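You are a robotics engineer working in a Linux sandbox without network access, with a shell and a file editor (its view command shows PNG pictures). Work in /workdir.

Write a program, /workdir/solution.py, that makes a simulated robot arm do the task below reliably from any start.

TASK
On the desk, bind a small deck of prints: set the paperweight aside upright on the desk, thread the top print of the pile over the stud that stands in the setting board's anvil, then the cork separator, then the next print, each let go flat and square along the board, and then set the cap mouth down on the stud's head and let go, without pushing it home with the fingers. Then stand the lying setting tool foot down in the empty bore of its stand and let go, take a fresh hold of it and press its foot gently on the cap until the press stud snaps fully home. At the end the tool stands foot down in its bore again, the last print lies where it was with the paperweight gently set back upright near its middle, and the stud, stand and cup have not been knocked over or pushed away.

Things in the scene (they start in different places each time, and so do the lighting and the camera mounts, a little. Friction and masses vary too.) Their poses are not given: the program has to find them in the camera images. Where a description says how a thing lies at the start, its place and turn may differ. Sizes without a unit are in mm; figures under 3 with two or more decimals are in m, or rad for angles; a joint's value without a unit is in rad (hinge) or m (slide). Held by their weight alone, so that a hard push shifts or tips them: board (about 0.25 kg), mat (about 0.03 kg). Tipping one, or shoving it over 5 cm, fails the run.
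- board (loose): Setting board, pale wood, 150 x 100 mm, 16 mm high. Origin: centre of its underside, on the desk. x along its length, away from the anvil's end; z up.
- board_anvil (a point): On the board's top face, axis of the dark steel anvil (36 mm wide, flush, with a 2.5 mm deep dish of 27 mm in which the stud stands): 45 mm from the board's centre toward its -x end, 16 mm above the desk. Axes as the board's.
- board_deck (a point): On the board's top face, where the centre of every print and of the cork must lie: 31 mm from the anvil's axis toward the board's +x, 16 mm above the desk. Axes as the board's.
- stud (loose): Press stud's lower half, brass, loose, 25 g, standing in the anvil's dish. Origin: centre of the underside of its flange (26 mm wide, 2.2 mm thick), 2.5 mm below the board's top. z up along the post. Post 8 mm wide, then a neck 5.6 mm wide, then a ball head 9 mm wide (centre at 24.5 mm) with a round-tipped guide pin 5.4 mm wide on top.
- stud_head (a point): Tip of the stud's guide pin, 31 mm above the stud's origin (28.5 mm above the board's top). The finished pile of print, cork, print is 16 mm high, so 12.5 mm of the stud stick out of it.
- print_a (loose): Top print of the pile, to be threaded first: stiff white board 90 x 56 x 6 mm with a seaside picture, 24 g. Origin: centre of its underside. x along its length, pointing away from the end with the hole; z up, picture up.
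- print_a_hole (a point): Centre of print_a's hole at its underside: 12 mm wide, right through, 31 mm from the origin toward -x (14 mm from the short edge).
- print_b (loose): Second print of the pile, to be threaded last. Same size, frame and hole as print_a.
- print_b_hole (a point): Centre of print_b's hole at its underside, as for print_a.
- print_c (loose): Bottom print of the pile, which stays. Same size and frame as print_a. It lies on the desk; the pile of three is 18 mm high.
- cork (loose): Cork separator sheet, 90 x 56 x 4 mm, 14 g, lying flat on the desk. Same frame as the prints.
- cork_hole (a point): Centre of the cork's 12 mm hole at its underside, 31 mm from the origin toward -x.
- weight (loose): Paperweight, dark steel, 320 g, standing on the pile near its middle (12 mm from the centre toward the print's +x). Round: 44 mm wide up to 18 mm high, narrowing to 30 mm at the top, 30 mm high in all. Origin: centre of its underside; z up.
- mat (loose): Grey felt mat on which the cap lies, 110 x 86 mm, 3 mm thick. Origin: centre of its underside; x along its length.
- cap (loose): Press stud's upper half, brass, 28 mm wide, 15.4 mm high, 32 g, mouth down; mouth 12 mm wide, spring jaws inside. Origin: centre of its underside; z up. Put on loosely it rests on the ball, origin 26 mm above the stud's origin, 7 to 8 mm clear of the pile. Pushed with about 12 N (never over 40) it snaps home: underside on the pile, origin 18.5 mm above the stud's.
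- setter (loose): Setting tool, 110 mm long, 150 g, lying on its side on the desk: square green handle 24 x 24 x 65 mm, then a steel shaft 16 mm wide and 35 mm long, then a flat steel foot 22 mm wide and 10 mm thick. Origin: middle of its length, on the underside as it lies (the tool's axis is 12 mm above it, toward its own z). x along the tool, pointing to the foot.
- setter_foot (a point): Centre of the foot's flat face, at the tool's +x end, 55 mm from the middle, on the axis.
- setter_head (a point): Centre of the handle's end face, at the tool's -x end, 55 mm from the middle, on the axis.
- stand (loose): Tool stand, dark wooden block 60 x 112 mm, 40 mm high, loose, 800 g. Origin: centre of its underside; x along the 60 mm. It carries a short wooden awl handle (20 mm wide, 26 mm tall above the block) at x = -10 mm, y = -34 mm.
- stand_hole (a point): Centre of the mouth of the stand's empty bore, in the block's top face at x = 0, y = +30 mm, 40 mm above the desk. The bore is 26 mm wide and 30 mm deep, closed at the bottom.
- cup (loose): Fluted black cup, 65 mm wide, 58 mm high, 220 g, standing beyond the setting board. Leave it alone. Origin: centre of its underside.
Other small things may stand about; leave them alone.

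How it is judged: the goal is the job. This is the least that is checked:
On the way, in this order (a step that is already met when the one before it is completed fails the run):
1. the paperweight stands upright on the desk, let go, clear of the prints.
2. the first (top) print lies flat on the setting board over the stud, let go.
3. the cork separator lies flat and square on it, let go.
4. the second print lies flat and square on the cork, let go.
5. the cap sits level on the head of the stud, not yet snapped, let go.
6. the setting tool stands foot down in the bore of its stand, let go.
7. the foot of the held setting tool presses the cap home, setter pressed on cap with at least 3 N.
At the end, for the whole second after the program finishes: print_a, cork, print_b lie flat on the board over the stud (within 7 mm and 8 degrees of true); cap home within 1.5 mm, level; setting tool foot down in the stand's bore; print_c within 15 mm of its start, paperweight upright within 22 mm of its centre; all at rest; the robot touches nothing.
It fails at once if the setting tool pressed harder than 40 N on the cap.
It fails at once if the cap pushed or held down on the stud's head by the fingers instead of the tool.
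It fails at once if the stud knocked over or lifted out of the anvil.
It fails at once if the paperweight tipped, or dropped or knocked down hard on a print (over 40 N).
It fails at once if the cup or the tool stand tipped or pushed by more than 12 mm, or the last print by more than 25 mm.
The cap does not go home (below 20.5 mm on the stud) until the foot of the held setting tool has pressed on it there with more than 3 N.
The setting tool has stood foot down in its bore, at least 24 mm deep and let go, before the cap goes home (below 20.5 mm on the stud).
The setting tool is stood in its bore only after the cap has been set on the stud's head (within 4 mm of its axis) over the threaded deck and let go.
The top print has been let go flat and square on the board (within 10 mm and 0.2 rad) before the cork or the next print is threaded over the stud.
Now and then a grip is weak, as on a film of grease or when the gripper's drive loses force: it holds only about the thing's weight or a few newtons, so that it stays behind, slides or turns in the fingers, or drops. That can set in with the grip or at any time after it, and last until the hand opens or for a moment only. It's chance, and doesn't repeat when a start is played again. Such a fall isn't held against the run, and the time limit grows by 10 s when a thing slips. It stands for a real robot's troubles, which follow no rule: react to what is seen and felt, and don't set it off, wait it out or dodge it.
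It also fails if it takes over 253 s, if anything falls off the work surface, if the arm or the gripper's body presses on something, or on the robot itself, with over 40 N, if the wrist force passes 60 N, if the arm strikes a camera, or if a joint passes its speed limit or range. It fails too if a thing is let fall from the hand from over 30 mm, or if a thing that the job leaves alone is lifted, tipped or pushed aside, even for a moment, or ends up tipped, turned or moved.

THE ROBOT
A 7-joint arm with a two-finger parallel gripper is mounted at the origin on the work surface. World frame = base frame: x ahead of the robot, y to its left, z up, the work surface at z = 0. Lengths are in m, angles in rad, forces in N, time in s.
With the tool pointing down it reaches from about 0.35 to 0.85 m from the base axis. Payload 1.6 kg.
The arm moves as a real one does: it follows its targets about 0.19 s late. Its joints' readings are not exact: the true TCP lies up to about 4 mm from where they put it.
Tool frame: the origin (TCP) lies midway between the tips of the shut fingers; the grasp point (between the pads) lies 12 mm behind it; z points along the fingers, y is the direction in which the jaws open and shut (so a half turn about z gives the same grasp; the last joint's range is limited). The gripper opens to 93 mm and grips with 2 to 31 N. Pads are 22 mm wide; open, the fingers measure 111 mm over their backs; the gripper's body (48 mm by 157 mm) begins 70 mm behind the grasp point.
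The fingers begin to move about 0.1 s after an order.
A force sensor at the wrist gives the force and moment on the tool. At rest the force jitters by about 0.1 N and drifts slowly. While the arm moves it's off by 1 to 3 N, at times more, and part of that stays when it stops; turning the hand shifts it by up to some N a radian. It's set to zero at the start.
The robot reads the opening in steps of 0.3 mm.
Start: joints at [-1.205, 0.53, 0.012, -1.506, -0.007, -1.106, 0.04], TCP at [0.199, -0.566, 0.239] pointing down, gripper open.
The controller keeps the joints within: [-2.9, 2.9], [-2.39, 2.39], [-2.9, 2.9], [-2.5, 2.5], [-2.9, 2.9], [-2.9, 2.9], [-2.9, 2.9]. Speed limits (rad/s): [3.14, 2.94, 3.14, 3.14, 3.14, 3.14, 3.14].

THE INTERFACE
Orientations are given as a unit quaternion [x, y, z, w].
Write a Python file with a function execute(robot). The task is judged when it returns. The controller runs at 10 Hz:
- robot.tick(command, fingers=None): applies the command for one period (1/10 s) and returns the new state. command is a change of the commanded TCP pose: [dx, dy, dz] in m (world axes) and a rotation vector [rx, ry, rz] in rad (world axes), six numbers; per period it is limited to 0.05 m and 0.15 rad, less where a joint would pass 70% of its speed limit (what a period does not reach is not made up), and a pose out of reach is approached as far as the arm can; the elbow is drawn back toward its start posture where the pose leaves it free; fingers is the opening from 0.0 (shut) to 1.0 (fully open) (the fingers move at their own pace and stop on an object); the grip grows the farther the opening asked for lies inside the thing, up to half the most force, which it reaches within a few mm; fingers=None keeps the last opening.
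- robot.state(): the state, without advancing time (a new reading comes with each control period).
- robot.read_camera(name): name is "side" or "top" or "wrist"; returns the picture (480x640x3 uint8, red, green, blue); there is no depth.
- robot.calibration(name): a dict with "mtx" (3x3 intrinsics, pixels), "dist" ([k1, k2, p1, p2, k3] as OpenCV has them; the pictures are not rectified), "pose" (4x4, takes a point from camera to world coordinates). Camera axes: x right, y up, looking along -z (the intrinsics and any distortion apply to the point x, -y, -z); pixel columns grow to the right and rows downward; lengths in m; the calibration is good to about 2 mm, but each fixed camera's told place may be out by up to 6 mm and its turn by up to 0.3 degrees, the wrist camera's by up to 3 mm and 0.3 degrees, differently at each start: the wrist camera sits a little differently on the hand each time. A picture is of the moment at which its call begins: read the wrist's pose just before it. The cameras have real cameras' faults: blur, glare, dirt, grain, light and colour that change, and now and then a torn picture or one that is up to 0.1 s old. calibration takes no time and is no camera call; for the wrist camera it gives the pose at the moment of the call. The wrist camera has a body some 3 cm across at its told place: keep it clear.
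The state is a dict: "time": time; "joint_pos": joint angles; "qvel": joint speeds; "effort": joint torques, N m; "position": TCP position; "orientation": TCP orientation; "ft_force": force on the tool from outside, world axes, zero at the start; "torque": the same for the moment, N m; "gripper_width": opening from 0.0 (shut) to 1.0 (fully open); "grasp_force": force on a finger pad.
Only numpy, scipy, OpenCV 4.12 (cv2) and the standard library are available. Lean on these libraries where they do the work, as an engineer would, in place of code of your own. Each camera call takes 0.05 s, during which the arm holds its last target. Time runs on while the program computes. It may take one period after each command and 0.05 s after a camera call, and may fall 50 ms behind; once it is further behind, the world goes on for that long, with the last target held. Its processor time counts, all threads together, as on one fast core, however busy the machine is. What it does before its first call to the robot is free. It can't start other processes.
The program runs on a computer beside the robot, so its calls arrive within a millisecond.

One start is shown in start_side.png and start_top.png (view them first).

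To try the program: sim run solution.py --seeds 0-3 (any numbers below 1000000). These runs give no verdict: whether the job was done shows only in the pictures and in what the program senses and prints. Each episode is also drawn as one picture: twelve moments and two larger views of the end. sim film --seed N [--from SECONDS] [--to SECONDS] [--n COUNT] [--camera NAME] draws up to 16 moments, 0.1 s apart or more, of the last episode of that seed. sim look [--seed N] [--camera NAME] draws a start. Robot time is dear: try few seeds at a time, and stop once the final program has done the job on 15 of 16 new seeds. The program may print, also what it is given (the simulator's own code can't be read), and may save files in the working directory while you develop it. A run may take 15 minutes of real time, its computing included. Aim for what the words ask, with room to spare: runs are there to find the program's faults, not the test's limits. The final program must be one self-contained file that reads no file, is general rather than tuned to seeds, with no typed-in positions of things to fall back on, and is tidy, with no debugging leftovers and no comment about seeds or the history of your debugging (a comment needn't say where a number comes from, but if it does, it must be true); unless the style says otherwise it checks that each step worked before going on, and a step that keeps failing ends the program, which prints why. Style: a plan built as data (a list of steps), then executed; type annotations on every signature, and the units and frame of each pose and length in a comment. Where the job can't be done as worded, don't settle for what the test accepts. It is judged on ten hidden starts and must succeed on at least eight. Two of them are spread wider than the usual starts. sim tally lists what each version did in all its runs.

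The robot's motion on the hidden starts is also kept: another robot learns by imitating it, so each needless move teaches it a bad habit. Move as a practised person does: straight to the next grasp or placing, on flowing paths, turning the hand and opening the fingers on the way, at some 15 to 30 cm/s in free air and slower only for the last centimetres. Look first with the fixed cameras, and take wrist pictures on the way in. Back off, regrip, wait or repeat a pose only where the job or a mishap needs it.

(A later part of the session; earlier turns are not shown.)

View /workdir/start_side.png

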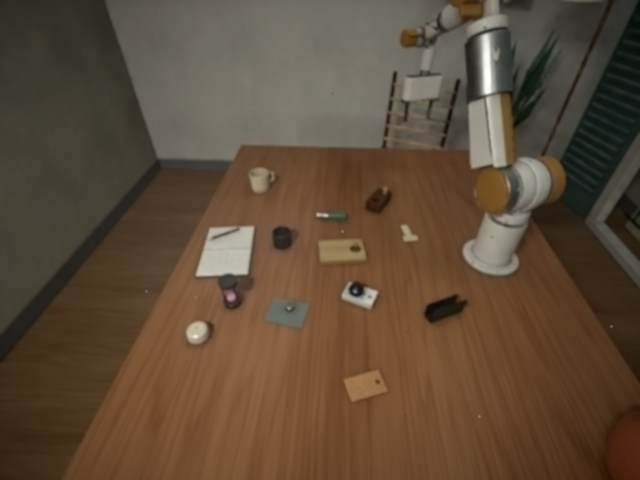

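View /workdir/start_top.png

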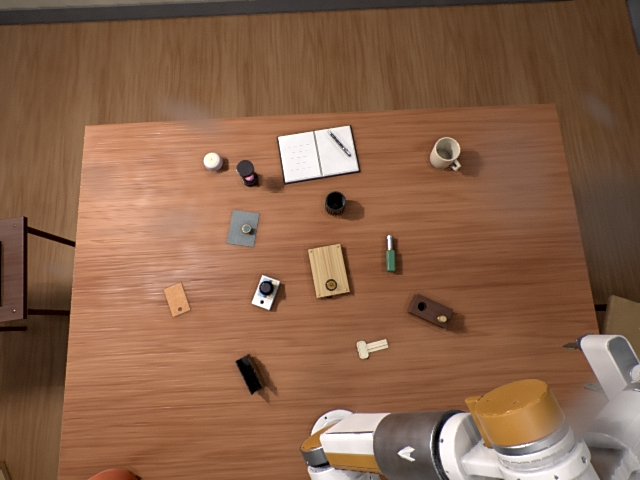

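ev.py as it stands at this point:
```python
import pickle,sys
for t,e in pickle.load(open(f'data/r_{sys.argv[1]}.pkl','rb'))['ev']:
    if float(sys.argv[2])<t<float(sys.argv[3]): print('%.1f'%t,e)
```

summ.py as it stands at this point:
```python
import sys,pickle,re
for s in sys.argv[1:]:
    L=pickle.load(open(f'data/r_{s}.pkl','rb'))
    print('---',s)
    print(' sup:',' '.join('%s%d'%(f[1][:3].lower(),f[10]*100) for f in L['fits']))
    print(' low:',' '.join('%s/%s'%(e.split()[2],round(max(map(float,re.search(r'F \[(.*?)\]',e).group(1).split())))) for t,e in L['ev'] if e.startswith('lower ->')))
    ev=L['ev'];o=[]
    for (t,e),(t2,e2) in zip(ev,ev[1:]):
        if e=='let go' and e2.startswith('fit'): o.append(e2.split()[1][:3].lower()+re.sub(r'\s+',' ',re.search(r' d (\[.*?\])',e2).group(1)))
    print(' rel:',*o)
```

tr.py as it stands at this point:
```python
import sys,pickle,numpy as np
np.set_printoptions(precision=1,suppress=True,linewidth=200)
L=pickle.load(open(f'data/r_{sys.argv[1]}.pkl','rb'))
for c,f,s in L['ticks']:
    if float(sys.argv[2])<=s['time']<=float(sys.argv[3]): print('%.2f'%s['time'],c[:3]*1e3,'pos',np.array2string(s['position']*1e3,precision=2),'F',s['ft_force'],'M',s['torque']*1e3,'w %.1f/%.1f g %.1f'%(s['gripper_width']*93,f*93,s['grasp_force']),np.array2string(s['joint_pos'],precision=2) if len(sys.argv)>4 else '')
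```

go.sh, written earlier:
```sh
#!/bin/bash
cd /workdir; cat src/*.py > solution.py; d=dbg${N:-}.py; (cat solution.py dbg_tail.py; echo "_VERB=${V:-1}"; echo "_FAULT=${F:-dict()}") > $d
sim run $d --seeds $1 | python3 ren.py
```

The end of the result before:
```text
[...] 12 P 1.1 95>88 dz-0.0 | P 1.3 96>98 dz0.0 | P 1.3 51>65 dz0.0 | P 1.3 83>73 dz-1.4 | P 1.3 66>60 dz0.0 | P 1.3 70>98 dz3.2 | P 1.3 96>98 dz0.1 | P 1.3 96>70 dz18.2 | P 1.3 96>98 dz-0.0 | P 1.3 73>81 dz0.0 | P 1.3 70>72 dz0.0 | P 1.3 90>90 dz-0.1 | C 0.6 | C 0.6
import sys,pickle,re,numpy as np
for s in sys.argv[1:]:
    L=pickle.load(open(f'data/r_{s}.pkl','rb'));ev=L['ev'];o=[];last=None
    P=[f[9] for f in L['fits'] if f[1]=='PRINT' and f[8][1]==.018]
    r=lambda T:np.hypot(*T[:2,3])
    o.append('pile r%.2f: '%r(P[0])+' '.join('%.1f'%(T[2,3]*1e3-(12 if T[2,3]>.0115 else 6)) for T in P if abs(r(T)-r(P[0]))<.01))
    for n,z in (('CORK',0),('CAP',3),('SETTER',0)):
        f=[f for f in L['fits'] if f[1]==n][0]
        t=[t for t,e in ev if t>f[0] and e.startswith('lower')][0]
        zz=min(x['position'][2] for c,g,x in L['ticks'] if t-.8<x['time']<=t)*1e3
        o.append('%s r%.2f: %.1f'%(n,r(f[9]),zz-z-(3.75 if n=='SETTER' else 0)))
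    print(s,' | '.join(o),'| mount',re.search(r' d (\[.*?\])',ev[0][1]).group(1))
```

```bash
cd /workdir; cat src/*.py > solution.py
(V=0 N=1 F="{'cork':(3,1.0,.3),'next print':(3,1.0,.3),'cap':(3,1.0,.3),'setter':(3,.6,.3),'setter2':(3,0,1),'paperweight2':(3,.9,.3)}" ./go.sh 10 > o1 2>&1 &
sleep 1; V=0 N=2 F="{'paperweight':(.9,0,99),'cork':(-.1,0,99),'setter':(-.25,0,99),'setter2':(.2,2.5,99)}" ./go.sh 11 > o2 2>&1 &
sleep 1; V=0 N=3 F="{'top print':(3,1.8,.3),'next print':(3,0,.7),'setter':(3,1.8,.3),'setter2':(3,1.3,.3)}" ./go.sh 12 > o3 2>&1 &
sleep 1; V=0 N=4 ./go.sh 13 > o4 2>&1 & wait); cat o1 o2 o3 o4 | cut -c1-250
```

```text
seed 10: ran (128.56 s, 3.91 s of it while the program computed)
  peaks (forces smoothed over 0.04 s; joint_speed as a share of its limit): {'wrist_N': 19.16, 'joint_speed': 0.39}
  printed:
    25.6 s, thread the cork: the thing has slipped out of the fingers
    43.5 s, thread the next print: the next print has slid or turned in the fingers
    61.3 s, set the cap on the stud: the thing has slipped out of the fingers
    79.1 s, stand the setting tool in its bore: the thing has slipped out of the fingers
    100.5 s, press the cap home and put the tool back: the setter has slid or turned in the fingers
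    120.0 s, set the paperweight back: the thing has slipped out of the fingers
    Done in 127.3 s.
seed 10 drawn, picture: /workdir/pics/film_43_10.png
1 run
seed 11: ran (98.12 s, 2.57 s of it while the program computed)
  peaks (forces smoothed over 0.04 s; joint_speed as a share of its limit): {'wrist_N': 10.46, 'joint_speed': 0.37}
  printed:
    11.6 s, set the paperweight aside: the paperweight is not where it should be
    72.3 s: the setter slid in the fingers; taking a fresh hold where it stands
    73.9 s, press the cap home and put the tool back: the fingers closed to 12 mm, not 24 mm
    83.7 s, press the cap home and put the tool back: the setter can't be found
    89.8 s, press the cap home and put the tool back: the setter can't be found
    95.8 s, press the cap home and put the tool back: the setter can't be found
    Stopped: could not press the cap home and put the tool back in 4 tries.
seed 11 drawn, picture: /workdir/pics/film_44_11.png
1 run
seed 12: ran (94.12 s, 3.88 s of it while the program computed)
  peaks (forces smoothed over 0.04 s; joint_speed as a share of its limit): {'wrist_N': 10.83, 'joint_speed': 0.6}
  printed:
    16.1 s, thread the top print: the thing has slipped out of the fingers
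    40.5 s, thread the next print: the next print has slid or turned in the fingers
    67.7 s, stand the setting tool in its bore: the thing has slipped out of the fingers
    79.9 s, stand the setting tool in its bore: the arm can't reach its target
    86.3 s, stand the setting tool in its bore: the arm can't reach its target
    92.7 s, stand the setting tool in its bore: the arm can't reach its target
    Stopped: could not stand the setting tool in its bore in 4 tries.
seed 12 drawn, picture: /workdir/pics/film_45_12.png
1 run
seed 13: ran (84.99 s, 1.59 s of it while the program computed)
  peaks (forces smoothed over 0.04 s; joint_speed as a share of its limit): {'wrist_N': 19.27, 'joint_speed': 0.4}
  printed:
    Done in 83.7 s.
seed 13 drawn, picture: /workdir/pics/film_46_13.png
1 run
```

```bash
cd /workdir; python3 ev.py 11 0 13; echo ...; python3 ev.py 11 50 85; echo; python3 ev.py 12 64 82; echo; python3 summ.py 10 13; sim film --seed 11 --from 70.5 --to 75 --n 12 --camera wrist
```

View /workdir/pics/film_43_10.png

View /workdir/pics/film_45_12.png

```text
5.8 fit PRINT   sup 0.71 at [587.8 281.8  16. ] d [6.5 2.3 4. ] rot [-0.  -0.1 -2.2]
5.8 fit WEIGHT  sup 0.89 at [598.1 275.3  21.8] d [ 0.2 -0.  -0.2] rot [-0.  0. -0.]
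7.0 lower -> None  F [-0.1  0.5 -0.1  0.1  0.5] off [ 0.1  0.  -0.1]
7.3 grip 42.7 mm 15.5 N z 28.9
11.1 lower -> None  F [0.3 0.2 0.1 0.4 0.5] off [-0.2 -0.1 -6.3]
11.4 let go
11.4 fit WEIGHT  sup 0.32 at [570.5 400.8   4.2] d [-1.7 -0.1  0.2] rot [-0.  -0.  -0.1]
11.4 fit WEIGHT  sup 0.32 at [570.5 400.8   4.1] d [-1.7 -0.2  0.1] rot [-0.  -0.   0.1]
11.4 fit WEIGHT  sup 0.26 at [570.6 400.7   4.1] d [-1.6 -0.1  0.1] rot [ 0. -0. -0.]
...
50.3 fit CAP     sup 0.95 at [641.   87.9  62.8] d [-0.6  0.2  0. ] rot [ 0.  0. -0.]
50.3    in hand [-0.4 -0.3  0.9]
51.4 fit CAP     sup 0.91 at [520.2  16.4  63.5] d [0. 0. 0.] rot [ 0.  0. -0.]
51.4    in hand [-0.4 -0.3  0.9]
51.4 fit BOARD   sup 1.00 at [562.1  -0.6   3. ] d [0.3 0.  0. ] rot [-0.  -0.  -0.1]
53.2 lower -> None  F [-0.2  0.1  0.1  0.1 -0. ] off [-0.1 -0.1 -0.4]
53.6 let go
53.6 fit CAP     sup 0.78 at [520.8  15.8  42.4] d [ 0.5 -0.1 -0. ] rot [ 0.  0. -0.]
55.3 fit SETTER  sup 0.88 at [ 583.2 -123.1    3. ] d [ 5.2  1.  -0.9] rot [-0.   0.1 -3.1]
57.5 lower -> -1.51  F [0.5 4.3 7.7 5.4 1. ] off [-0.  -0.1 -1.3]
57.9 grip 23.8 mm 15.5 N z 7.5
58.5 fit SETTER  sup 0.88 at [ 583.5 -123.2   48.1] d [0.  0.4 0. ] rot [-0.  -0.  -0.2]
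58.5    in hand [20.8 -0.5 15.1]
60.6 fit SETTER  sup 0.78 at [ 530.6 -193.9  127.5] d [-0.  -0.1  0. ] rot [-0.  -0.   0.1]
60.6    in hand [20.8 -0.4 15.1]
60.6 fit STAND   sup 0.72 at [ 528.2 -217.4    2.3] d [ 7.8 -4.4 -0.1] rot [-0.1  0.1 -1.3]
63.8 lower -> 0.01  F [-0.6  1.6  3.2  3.1  0.4] off [-0.1 -0.   0. ]
64.3 let go
66.3 fit SETTER  sup 0.63 at [ 529.4 -177.3   67. ] d [0.2 0.6 1.1] rot [0.  0.1 0.2]
66.7 grip 23.8 mm 15.5 N z 92.5
67.7 fit SETTER  sup 0.62 at [ 527.9 -139.9  139. ] d [-0.  -0.3 -0. ] rot [-0.  -0.  -0.3]
67.7    in hand [-11.4  -0.4  25.4]
68.9 fit SETTER  sup 0.44 at [515.8  26.1 129.1] d [-0.  0. -0.] rot [ 0. -0.  0.]
68.9 fit SETTER  sup 0.76 at [516.2  25.5 127.4] d [1.7 0.2 0.7] rot [ 0.2 -3.   0.4]
68.9    in hand [-11.4  -0.4  25.4]
68.9 fit BOARD   sup 1.00 at [561.2  -0.7   2.9] d [-0.8 -0.4 -0.1] rot [ 0.  -0.   0.1]
69.9 lower -> 2.5  F [0.6 0.7 0.8 1.2 1.4] off [-0.  -0.1  1.9]
72.7 let go
73.9 grip raised Mishap('the fingers closed to 12 mm, not 24 mm')
78.7 lower -> None  F [0.5 0.2 0.5 0.2 0.1] off [-0.1 -0.  -4.2]
79.2 let go
80.7 fit SETTER  sup 0.33 at [ 530.6 -176.    59.5] d [7.8 2.  0.3] rot [ 1.6 -0.1  0.2]

64.9 lower -> -1.09  F [0.  4.  7.8 5.2 0.9] off [ 0.  -0.1 -0.8]
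65.3 grip 23.8 mm 15.5 N z 6.8
65.9 fit SETTER  sup 0.87 at [ 544.4 -183.1   47.5] d [0.  0.3 0. ] rot [ 0.  -0.  -0.6]
65.9    in hand [20.7 -0.1 15.1]
68.2 let go
69.5 fit SETTER  sup 0.18 at [ 375.7 -297.4   58.7] d [ 8.  -3.1  1.9] rot [ 0.8 -0.2  0.1]

--- 10
 sup: oth77 pri88 wei87 wei69 pri100 pri59 pri64 pri60 boa95 pri86 cor99 cor53 cor78 cor99 cor99 cor99 cor98 cor53 cor73 cor67 boa100 cor86 pri100 pri10 pri12 pri16 pri14 pri100 pri100 pri60 pri99 pri86 pri84 boa100 pri86 mat82 cap93 cap84 cap100 cap93 cap100 cap100 cap87 cap83 cap91 boa97 cap81 set85 set89 set91 set88 set81 sta83 set61 set5 set8 set12 set12 set75 set63 set76 set80 boa99 set38 set66 set42 set91 sta92 set54 wei64 wei44 wei51 wei51 wei75
 low: None/0 0.1/0 None/0 -1.04/11 0.24/12 0.15/12 None/1 None/0 0.4/10 -0.0/12 0.04/6 -0.22/6 None/0 0.11/5 0.03/6 -0.69/4 0.28/4 4.58/15 None/0 None/1 2.68/11
 rel: wei[-0.4 0.2 -0.4] pri[-0.4 -0.4 -0.4] cor[-7.1 19.5 -2.9] cor[-0.4 -0.5 -0.5] pri[ 3.5 16.7 -1.7] pri[-0.3 -0.4 -0.4] cap[14.8 13.7 -0. ] cap[-0.1 -0.2 -0. ] set[ 1. -0.1 -0. ] set[0.5 0.5 0.8] set[0.4 0.3 0.3] set[-1.7 -0.8 0.4] wei[ -1.4 -10.9 -0. ] wei[-1.4 -4.2 -0.4]
--- 13
 sup: oth74 pri89 wei89 wei68 pri100 pri65 pri59 pri90 boa100 pri87 cor99 cor68 cor76 boa100 cor67 pri100 pri69 pri71 boa100 pri92 mat100 cap91 cap83 cap83 boa100 cap78 set81 set88 set86 sta91 set68 set89 set88 boa100 set82 set78 sta81 set59 wei71
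 low: None/0 0.25/3 None/0 2.75/2 0.84/10 -1.21/4 None/0 None/1 0.5/5 None/0 0.04/7 -0.24/3 -0.75/2 0.08/8 None/0 -0.84/3
 rel: wei[-1.4 -0. -0.4] pri[-0.1 0.4 -0.8] cor[-0.6 -0.1 -0.5] pri[-0.4 -0.1 -0.9] cap[ 0.2 -0.1 -0. ] set[0.6 0. 0.2] set[-0.9 0.2 -0.7] wei[-0.7 -0.4 -0.4]
picture: /workdir/pics/part_2_11.png
```

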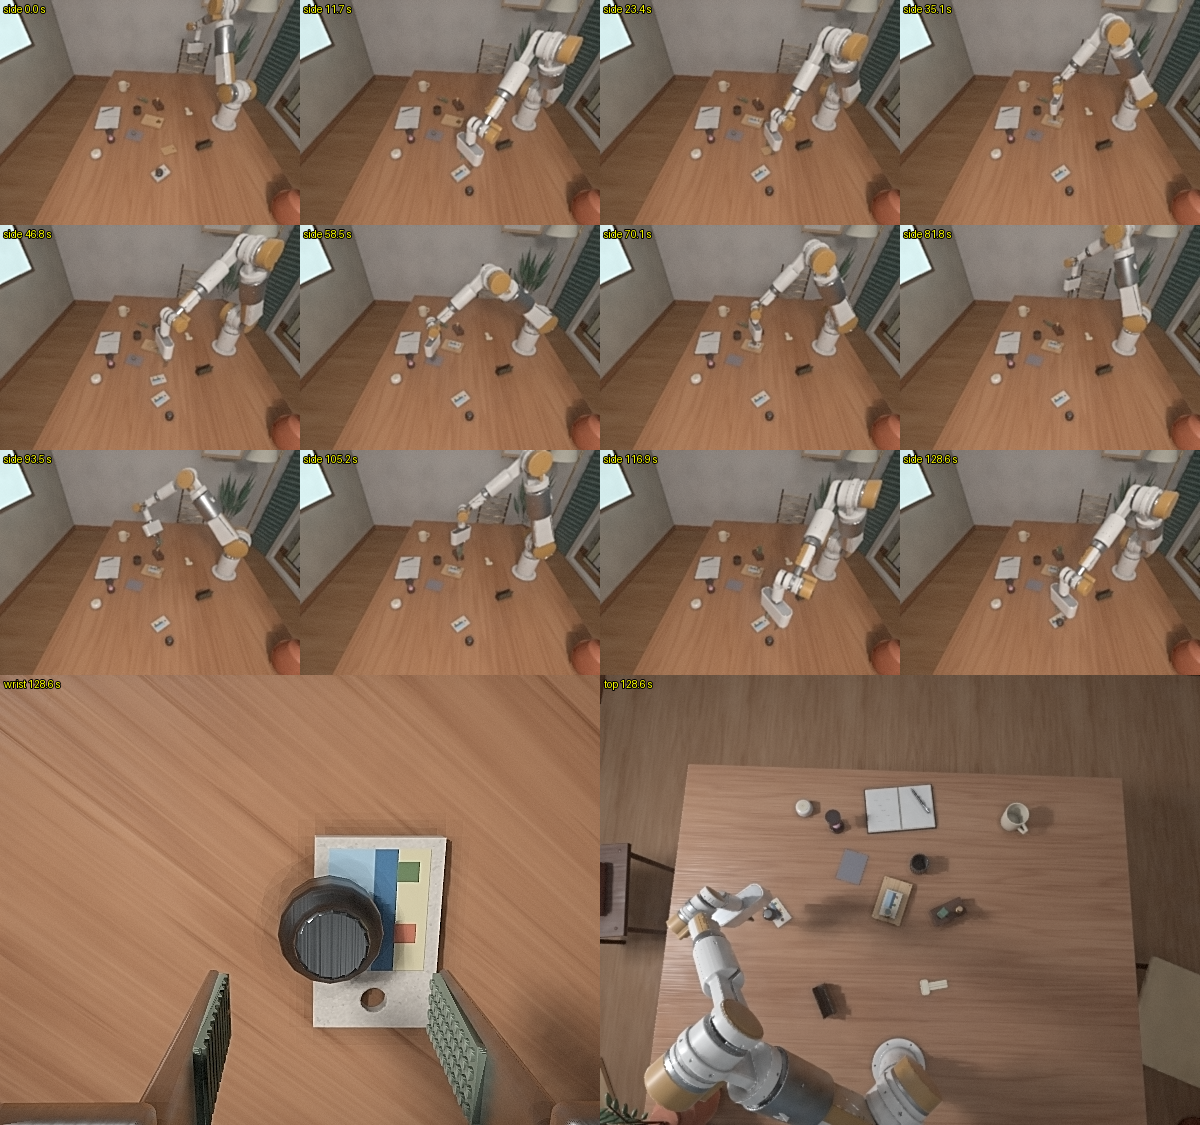

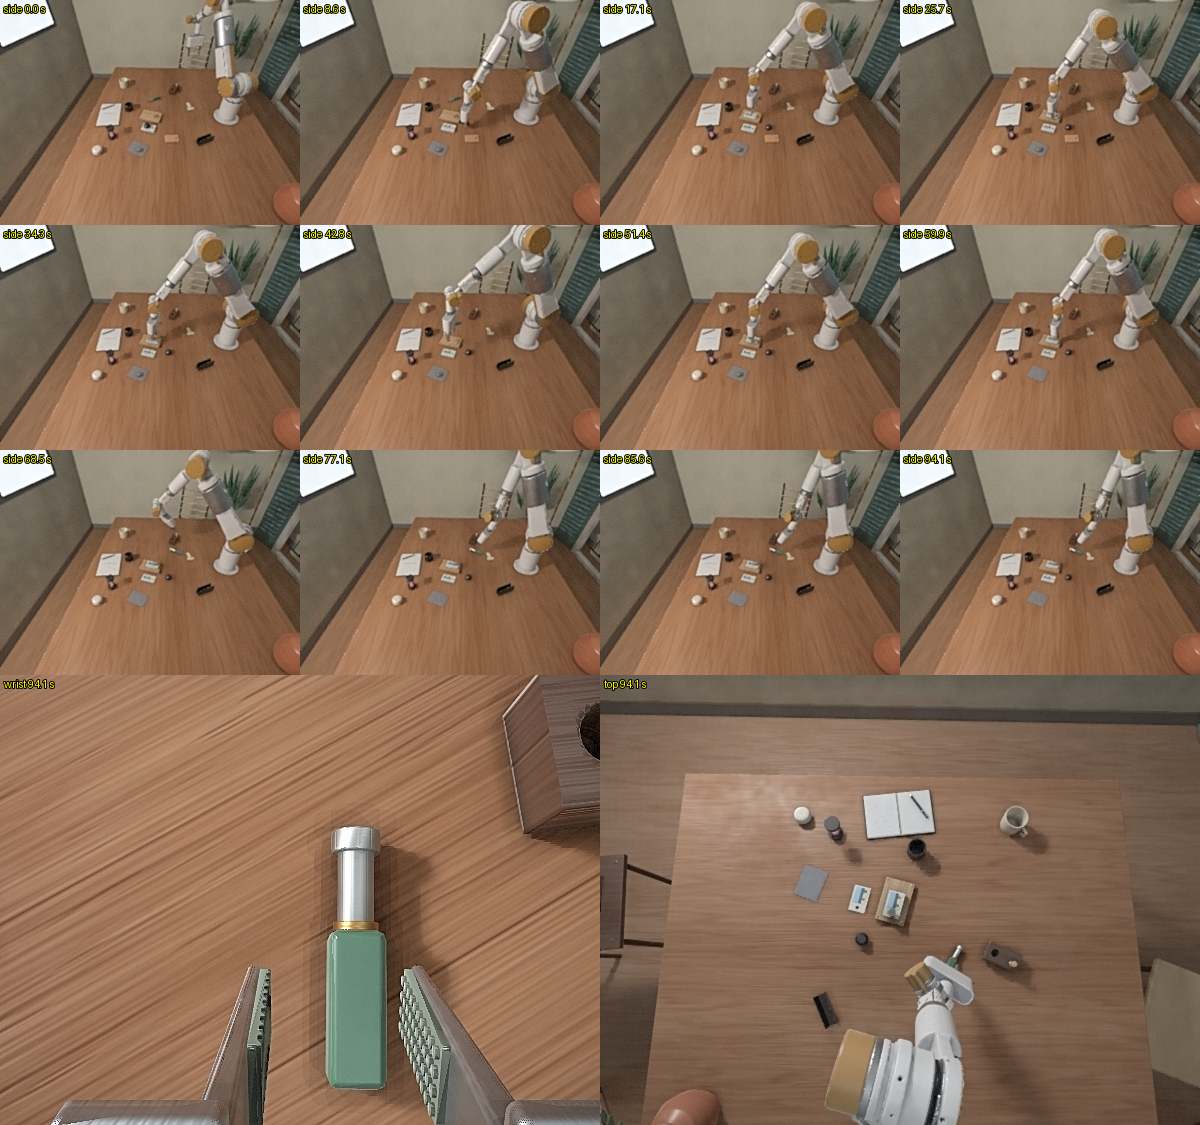

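View /workdir/pics/part_2_11.png

```bash
cd /workdir; cat t3.py | head -30; python3 tr.py 11 68.5 73 | cut -c1-160; python3 tr.py 12 77 80 j | tail -4; python3 tr.py 11 57.8 59 | cut -c1-160
```

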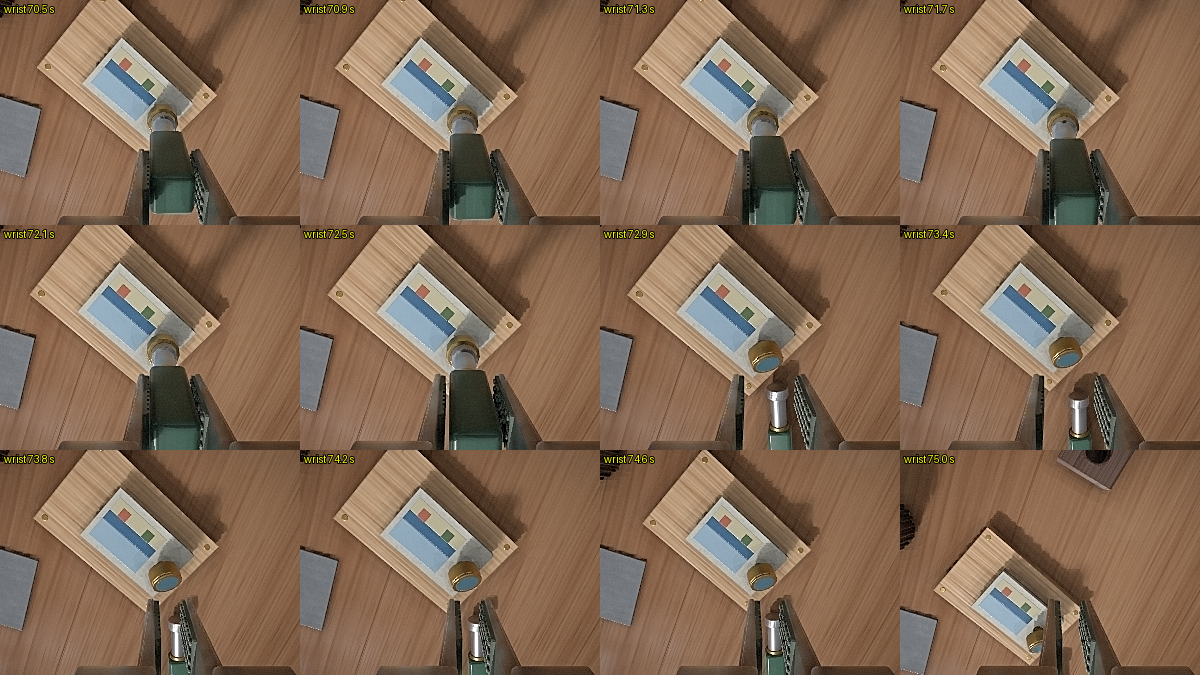

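```text
exec(open('src/a_geom.py').read()+open('src/b_fit.py').read()+open('src/c_survey.py').read())
import dv,time,sys
def mk(ims,cal): return View(cv2.undistort(np.mean(ims[:2],0,dtype='f4'),cal['mtx'],cal['dist']),cal['mtx'],np.array(cal['pose']))
out=[]
_s=spot;marg=[]
def spot(views,pattern,allowed,yaws):
    T=_s(views,pattern,allowed,yaws)
    sc=sum(likeness(v,pattern,yaws) for v in views).max(0)*allowed
    marg.append((sc*(np.hypot(PLAN_X-T[0,3],PLAN_Y-T[1,3])>(.015 if pattern is CAP_PATTERN else .03))).max()/sc.max());return T
for s in range(24):
    d=dv.load(s);top,side=mk(d['top'],d['top_cal']),mk(d['side'],d['side_cal']);marg.clear()
    t=time.time();F=survey(top,side);P=parking_place(top,F);print(s,'%.2f'%((time.time()-t)/2),{k:round(float(m),2) for k,m in zip(F,marg)})
    im=dv.rect(d['top'][0],d['top_cal'],.01,.0025).copy()
    px=lambda p:(int((.65-p[1])/.0025),int((.9-p[0])/.0025))
    for k,T in F.items(): cv2.line(im,px(T[:2,3]),px(T[:2,3]+(.04 if k not in('cap','cup') else .003)*T[:2,0]),(255,0,0) if k!='cap' else (0,255,0),2)
    cv2.circle(im,px(P[:2,3]),9,(0,0,255),2);out.append(im)
dv.grid(out,4,'m.png')
68.59 [ 0.   0.  -0.8] pos [519.98  12.78 158.28] F [ 0.1  0.4 -1.4] M [52.6 -0.7 -0.2] w 23.8/12.0 g 15.5 
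68.69 [0. 0. 0.] pos [519.45  14.66 155.69] F [-0.1  0.4 -1.8] M [ 8.5 -5.4  1.4] w 23.8/12.0 g 15.5 
68.79 [0. 0. 0.] pos [519.39  15.09 154.7 ] F [-0.1 -0.1 -1.4] M [ -0.6 -12.6   1.8] w 23.8/12.0 g 15.5 
68.89 [0. 0. 0.] pos [519.5   15.43 154.6 ] F [-0.4 -0.1 -1.1] M [ -1.3 -16.   -3.8] w 23.8/12.0 g 15.5 
69.04 [-0.  -0.  -0.3] pos [519.54  15.9  154.61] F [-0.2 -0.4 -1.3] M [  3.4 -13.1  -6.6] w 23.8/12.0 g 15.5 
69.14 [-0.1 -0.  -1.3] pos [519.54  16.14 154.36] F [-0.  -0.4 -1. ] M [-0.4 -7.2 -1.4] w 23.8/12.0 g 15.5 
69.24 [-0.1 -0.  -2.7] pos [519.5   16.28 153.51] F [ 0.1 -0.2 -1.5] M [  5.6  -1.5 -11.6] w 23.8/12.0 g 15.5 
69.34 [-0.2 -0.  -3.5] pos [519.41  16.35 151.71] F [-0.5 -0.6 -1.2] M [ 3.9 -0.9 -6.3] w 23.8/24.0 g 15.5 
69.44 [-0.2 -0.  -3.1] pos [519.22  16.36 148.97] F [-0.4 -0.2  0.3] M [-12.8  11.5  -7.1] w 24.1/24.0 g 0.0 
69.54 [-0.1 -0.  -2. ] pos [519.17  16.33 146.05] F [-0.1 -0.1  0.6] M [  3.3  -6.4 -11.2] w 24.1/24.0 g 0.0 
69.64 [-0. -0. -1.] pos [518.9   16.33 143.42] F [-0.6 -0.9  0.7] M [  3.1 -15.7 -14.3] w 24.1/24.0 g 0.3 
69.74 [-0.  -0.  -0.6] pos [518.84  16.34 141.7 ] F [-0.3 -0.2  0.8] M [  6.1 -10.2   3.5] w 24.1/24.0 g 0.2 
69.84 [ 0.   0.  -0.5] pos [518.81  16.36 140.68] F [-0.2 -0.2  1.2] M [ -1.8 -15.4   1.2] w 24.1/24.0 g 0.2 
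69.94 [0.  0.  2.2] pos [518.75  16.36 140.11] F [-0.1 -0.4  1.4] M [  9.2 -29.1  -2.2] w 24.1/24.0 g 0.4 
70.04 [ 0.  0. -1.] pos [518.69  16.36 140.12] F [ 0.3 -0.4  1.1] M [ 19.9 -53.5  -5. ] w 24.1/24.0 g 0.5 
70.14 [ 0.  0. -1.] pos [518.58  16.38 140.14] F [ 0.4 -0.3  0.8] M [ 20.4 -96.6  -8.3] w 24.1/24.0 g 0.9 
70.24 [ 0.  0. -1.] pos [518.53  16.39 140.14] F [ 0.3 -0.5  1. ] M [ 17.1 -81.3  -4.5] w 24.1/24.0 g 0.9 
70.34 [ 0.  0. -1.] pos [518.85  16.38 139.75] F [-0.1 -0.3  0.7] M [ -6.5  -9.  -10.5] w 24.1/24.0 g 0.0 
70.44 [ 0.  0. -1.] pos [518.94  16.38 138.65] F [-0.1  0.   0.2] M [-0.2 -3.   5.5] w 24.1/24.0 g 0.0 
70.54 [ 0.  0. -1.] pos [518.77  16.39 137.39] F [-0.2  0.1  1. ] M [  9.4 -18.5   2.3] w 24.1/24.0 g 0.2 
70.64 [ 0.  0. -1.] pos [518.79  16.38 136.35] F [ 0.1 -0.   0.7] M [ 1.5 -8.1  0.1] w 24.1/24.0 g 0.2 
70.74 [ 0.  0. -1.] pos [518.78  16.37 135.36] F [-0.3 -0.3  0.9] M [  7.4 -15.4  -6.9] w 24.1/24.0 g 0.2 
70.84 [ 0.  0. -1.] pos [518.77  16.38 134.37] F [-0.1 -0.   1.1] M [ 13.3 -15.9   9.9] w 24.1/24.0 g 0.3 
70.94 [ 0.  0. -1.] pos [518.76  16.38 133.36] F [-0.2 -0.1  1.1] M [21.8 -0.5 -7.7] w 24.1/24.0 g 0.3 
71.04 [ 0.  0. -1.] pos [518.76  16.38 132.35] F [ 0.  -0.1  1.1] M [ 12.8 -13.   -0.9] w 24.1/24.0 g 0.3 
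71.14 [ 0.  0. -1.] pos [518.76  16.37 131.34] F [-0.5 -0.   1.2] M [ 15.2 -18.4  -6.9] w 24.1/24.0 g 0.4 
71.24 [ 0.  0. -1.] pos [518.75  16.38 130.34] F [-0.5 -0.2  1.1] M [ 14.5 -13.5  -8.3] w 24.1/24.0 g 0.4 
71.34 [ 0.  0. -1.] pos [518.75  16.38 129.34] F [-0.7  0.2  1.2] M [ 23.9 -11.3 -15.5] w 24.1/24.0 g 0.4 
71.44 [ 0.  0. -1.] pos [518.75  16.38 128.34] F [-0.2 -0.3  1.2] M [ 17.9 -19.2   2.3] w 24.1/24.0 g 0.4 
71.54 [ 0.  0. -1.] pos [518.75  16.38 127.34] F [-0.2 -0.3  1.4] M [ 20.9 -21.1  -4.3] w 24.1/24.0 g 0.5 
71.64 [ 0.  0. -1.] pos [518.75  16.38 126.34] F [-0.  -0.4  1.7] M [ 22.3 -25.5  -9.2] w 24.1/24.0 g 0.5 
71.74 [ 0.  0. -1.] pos [518.74  16.37 125.34] F [ 0.1 -0.2  1.7] M [ 26.8 -29.    0.3] w 24.1/24.0 g 0.5 
71.84 [ 0.  0. -1.] pos [518.74  16.38 124.33] F [-0.1  0.1  1.3] M [ 19.9 -13.2  -9.5] w 24.1/24.0 g 0.5 
71.94 [ 0.  0. -1.] pos [518.74  16.38 123.33] F [ 0.1 -0.   1.5] M [ 18.7 -24.7   1.5] w 24.1/24.0 g 0.5 
72.04 [ 0.  0. -1.] pos [518.75  16.38 122.33] F [0.  0.  1.4] M [ 25.  -23.5   0.5] w 24.1/24.0 g 0.6 
72.14 [ 0.  0. -1.] pos [518.74  16.38 121.33] F [-0.1 -0.3  1.8] M [ 18.8 -22.6  -9.2] w 24.1/24.0 g 0.6 
72.24 [ 0.  0. -1.] pos [518.74  16.38 120.33] F [-0.2 -0.3  1.6] M [ 24.3 -26.9  -3. ] w 24.1/24.0 g 0.6 
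72.34 [ 0.  0. -1.] pos [518.74  16.38 119.33] F [-0.2  0.   1.4] M [ 36.6 -31.4  -4.7] w 24.1/24.0 g 0.6 
72.44 [0. 0. 0.] pos [518.73  16.38 118.37] F [-0.3 -0.   1.9] M [ 27.  -37.8  -5.5] w 24.1/30.1 g 0.8 
72.54 [0. 0. 0.] pos [518.39  16.35 117.59] F [-0.3 -0.1  0.7] M [-6.8 -5.6 -0. ] w 29.2/30.1 g 0.0 
72.64 [0. 0. 0.] pos [518.41  16.34 117.39] F [ 0.  -0.1  0.9] M [-6.8 -8.2 -8.4] w 29.9/30.1 g 0.0 
72.74 [0. 0. 0.] pos [518.44  16.34 117.4 ] F [-0.1 -0.1  0.9] M [-5.4 -8.2 -1.9] w 30.2/30.1 g 0.0 
72.84 [0.  0.  0.3] pos [518.43  16.35 117.41] F [-0.1 -0.1  0.9] M [-13.1 -11.9   1. ] w 30.2/30.1 g 0.0 
72.94 [0.  0.  1.3] pos [518.41  16.34 117.43] F [-0.1 -0.2  0.9] M [-6.2 -4.6 -9.3] w 30.2/30.1 g 0.0 
79.62 [0. 0. 0.] pos [ 351.15 -140.98   90.03] F [-0.5  0.1 -0.2] M [113.8 160.1  22.8] w 37.9/38.0 g 0.0 [-0.26  0.38  0.01 -2.5   0.7   0.19 -0.45]
79.72 [0. 0. 0.] pos [ 351.16 -140.99   90.04] F [-0.7  0.1 -0.3] M [107.6 170.1  23.2] w 37.9/38.0 g 0.0 [-0.26  0.38  0.01 -2.5   0.7   0.19 -0.45]
79.83 [0. 0. 0.] pos [ 351.17 -141.     90.06] F [-0.7  0.2 -0.4] M [108.3 169.   20.4] w 37.9/38.0 g 0.0 [-0.26  0.38  0.01 -2.5   0.7   0.19 -0.45]
79.92 [0. 0. 0.] pos [ 351.18 -141.01   90.07] F [-0.7  0.2 -0.2] M [102.1 178.9  25.7] w 37.9/38.0 g 0.0 [-0.26  0.38  0.01 -2.5   0.7   0.19 -0.45]
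57.84 [0. 0. 0.] pos [ 560.55 -112.36    7.52] F [ 0.2  0.4 -0.8] M [139.1 279.7   1.4] w 23.8/12.0 g 15.5 
57.94 [0. 0. 0.] pos [ 560.44 -112.29    7.53] F [ 0.   0.3 -0.7] M [129.4 262.2  -4.6] w 23.8/12.0 g 15.5 
58.04 [0.  0.  1.7] pos [ 560.37 -112.26    7.56] F [ 0.2  0.7 -1.5] M [163.4 327.5   2.8] w 23.8/23.5 g 15.5 
58.14 [0.  0.  6.7] pos [ 559.96 -112.1     8.12] F [-0.1  0.3 -2. ] M [177.3 379.7  -1. ] w 23.8/23.5 g 15.1 
58.24 [ 0.   0.  13.3] pos [ 559.68 -112.05   11.46] F [-0.3  0.6 -1.3] M [197.5 380.3  -1.5] w 23.8/23.5 g 15.1 
58.34 [ 0.   0.  18.3] pos [ 559.6  -112.51   20.38] F [ 0.6  0.4 -2.4] M [178.9 396.    2.2] w 23.8/23.5 g 15.1 
58.44 [-0.1 -0.2 19.4] pos [ 560.07 -112.72   35.12] F [ 0.   0.7 -2.3] M [180.9 386.4   4.9] w 23.8/23.5 g 15.1 
58.54 [-0.5 -1.  16.8] pos [ 560.59 -112.7    53.01] F [ 0.7 -0.4 -1.4] M [183.5 371.3   2. ] w 23.8/23.5 g 15.1 
58.69 [-1.1 -2.5 12.1] pos [ 561.4  -113.53   77.86] F [ 0.7 -0.6 -0.4] M [167.6 305.9   1.4] w 23.8/23.5 g 15.1 
58.79 [-1.8 -4.   7.3] pos [ 559.52 -114.4    88.17] F [ 0.1  0.7 -1.1] M [197.3 352.3  13.9] w 23.8/23.5 g 15.1 
58.89 [-2.3 -4.9  4.4] pos [ 558.21 -116.47   97.02] F [-0.3 -0.2 -1.6] M [178.7 311.   10.6] w 23.8/23.5 g 15.1 
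58.99 [-2.4 -5.2  3.6] pos [ 557.05 -120.33  103.97] F [ 0.1 -0.2 -1.1] M [170.3 263.    6.3] w 23.8/23.5 g 15.1
```

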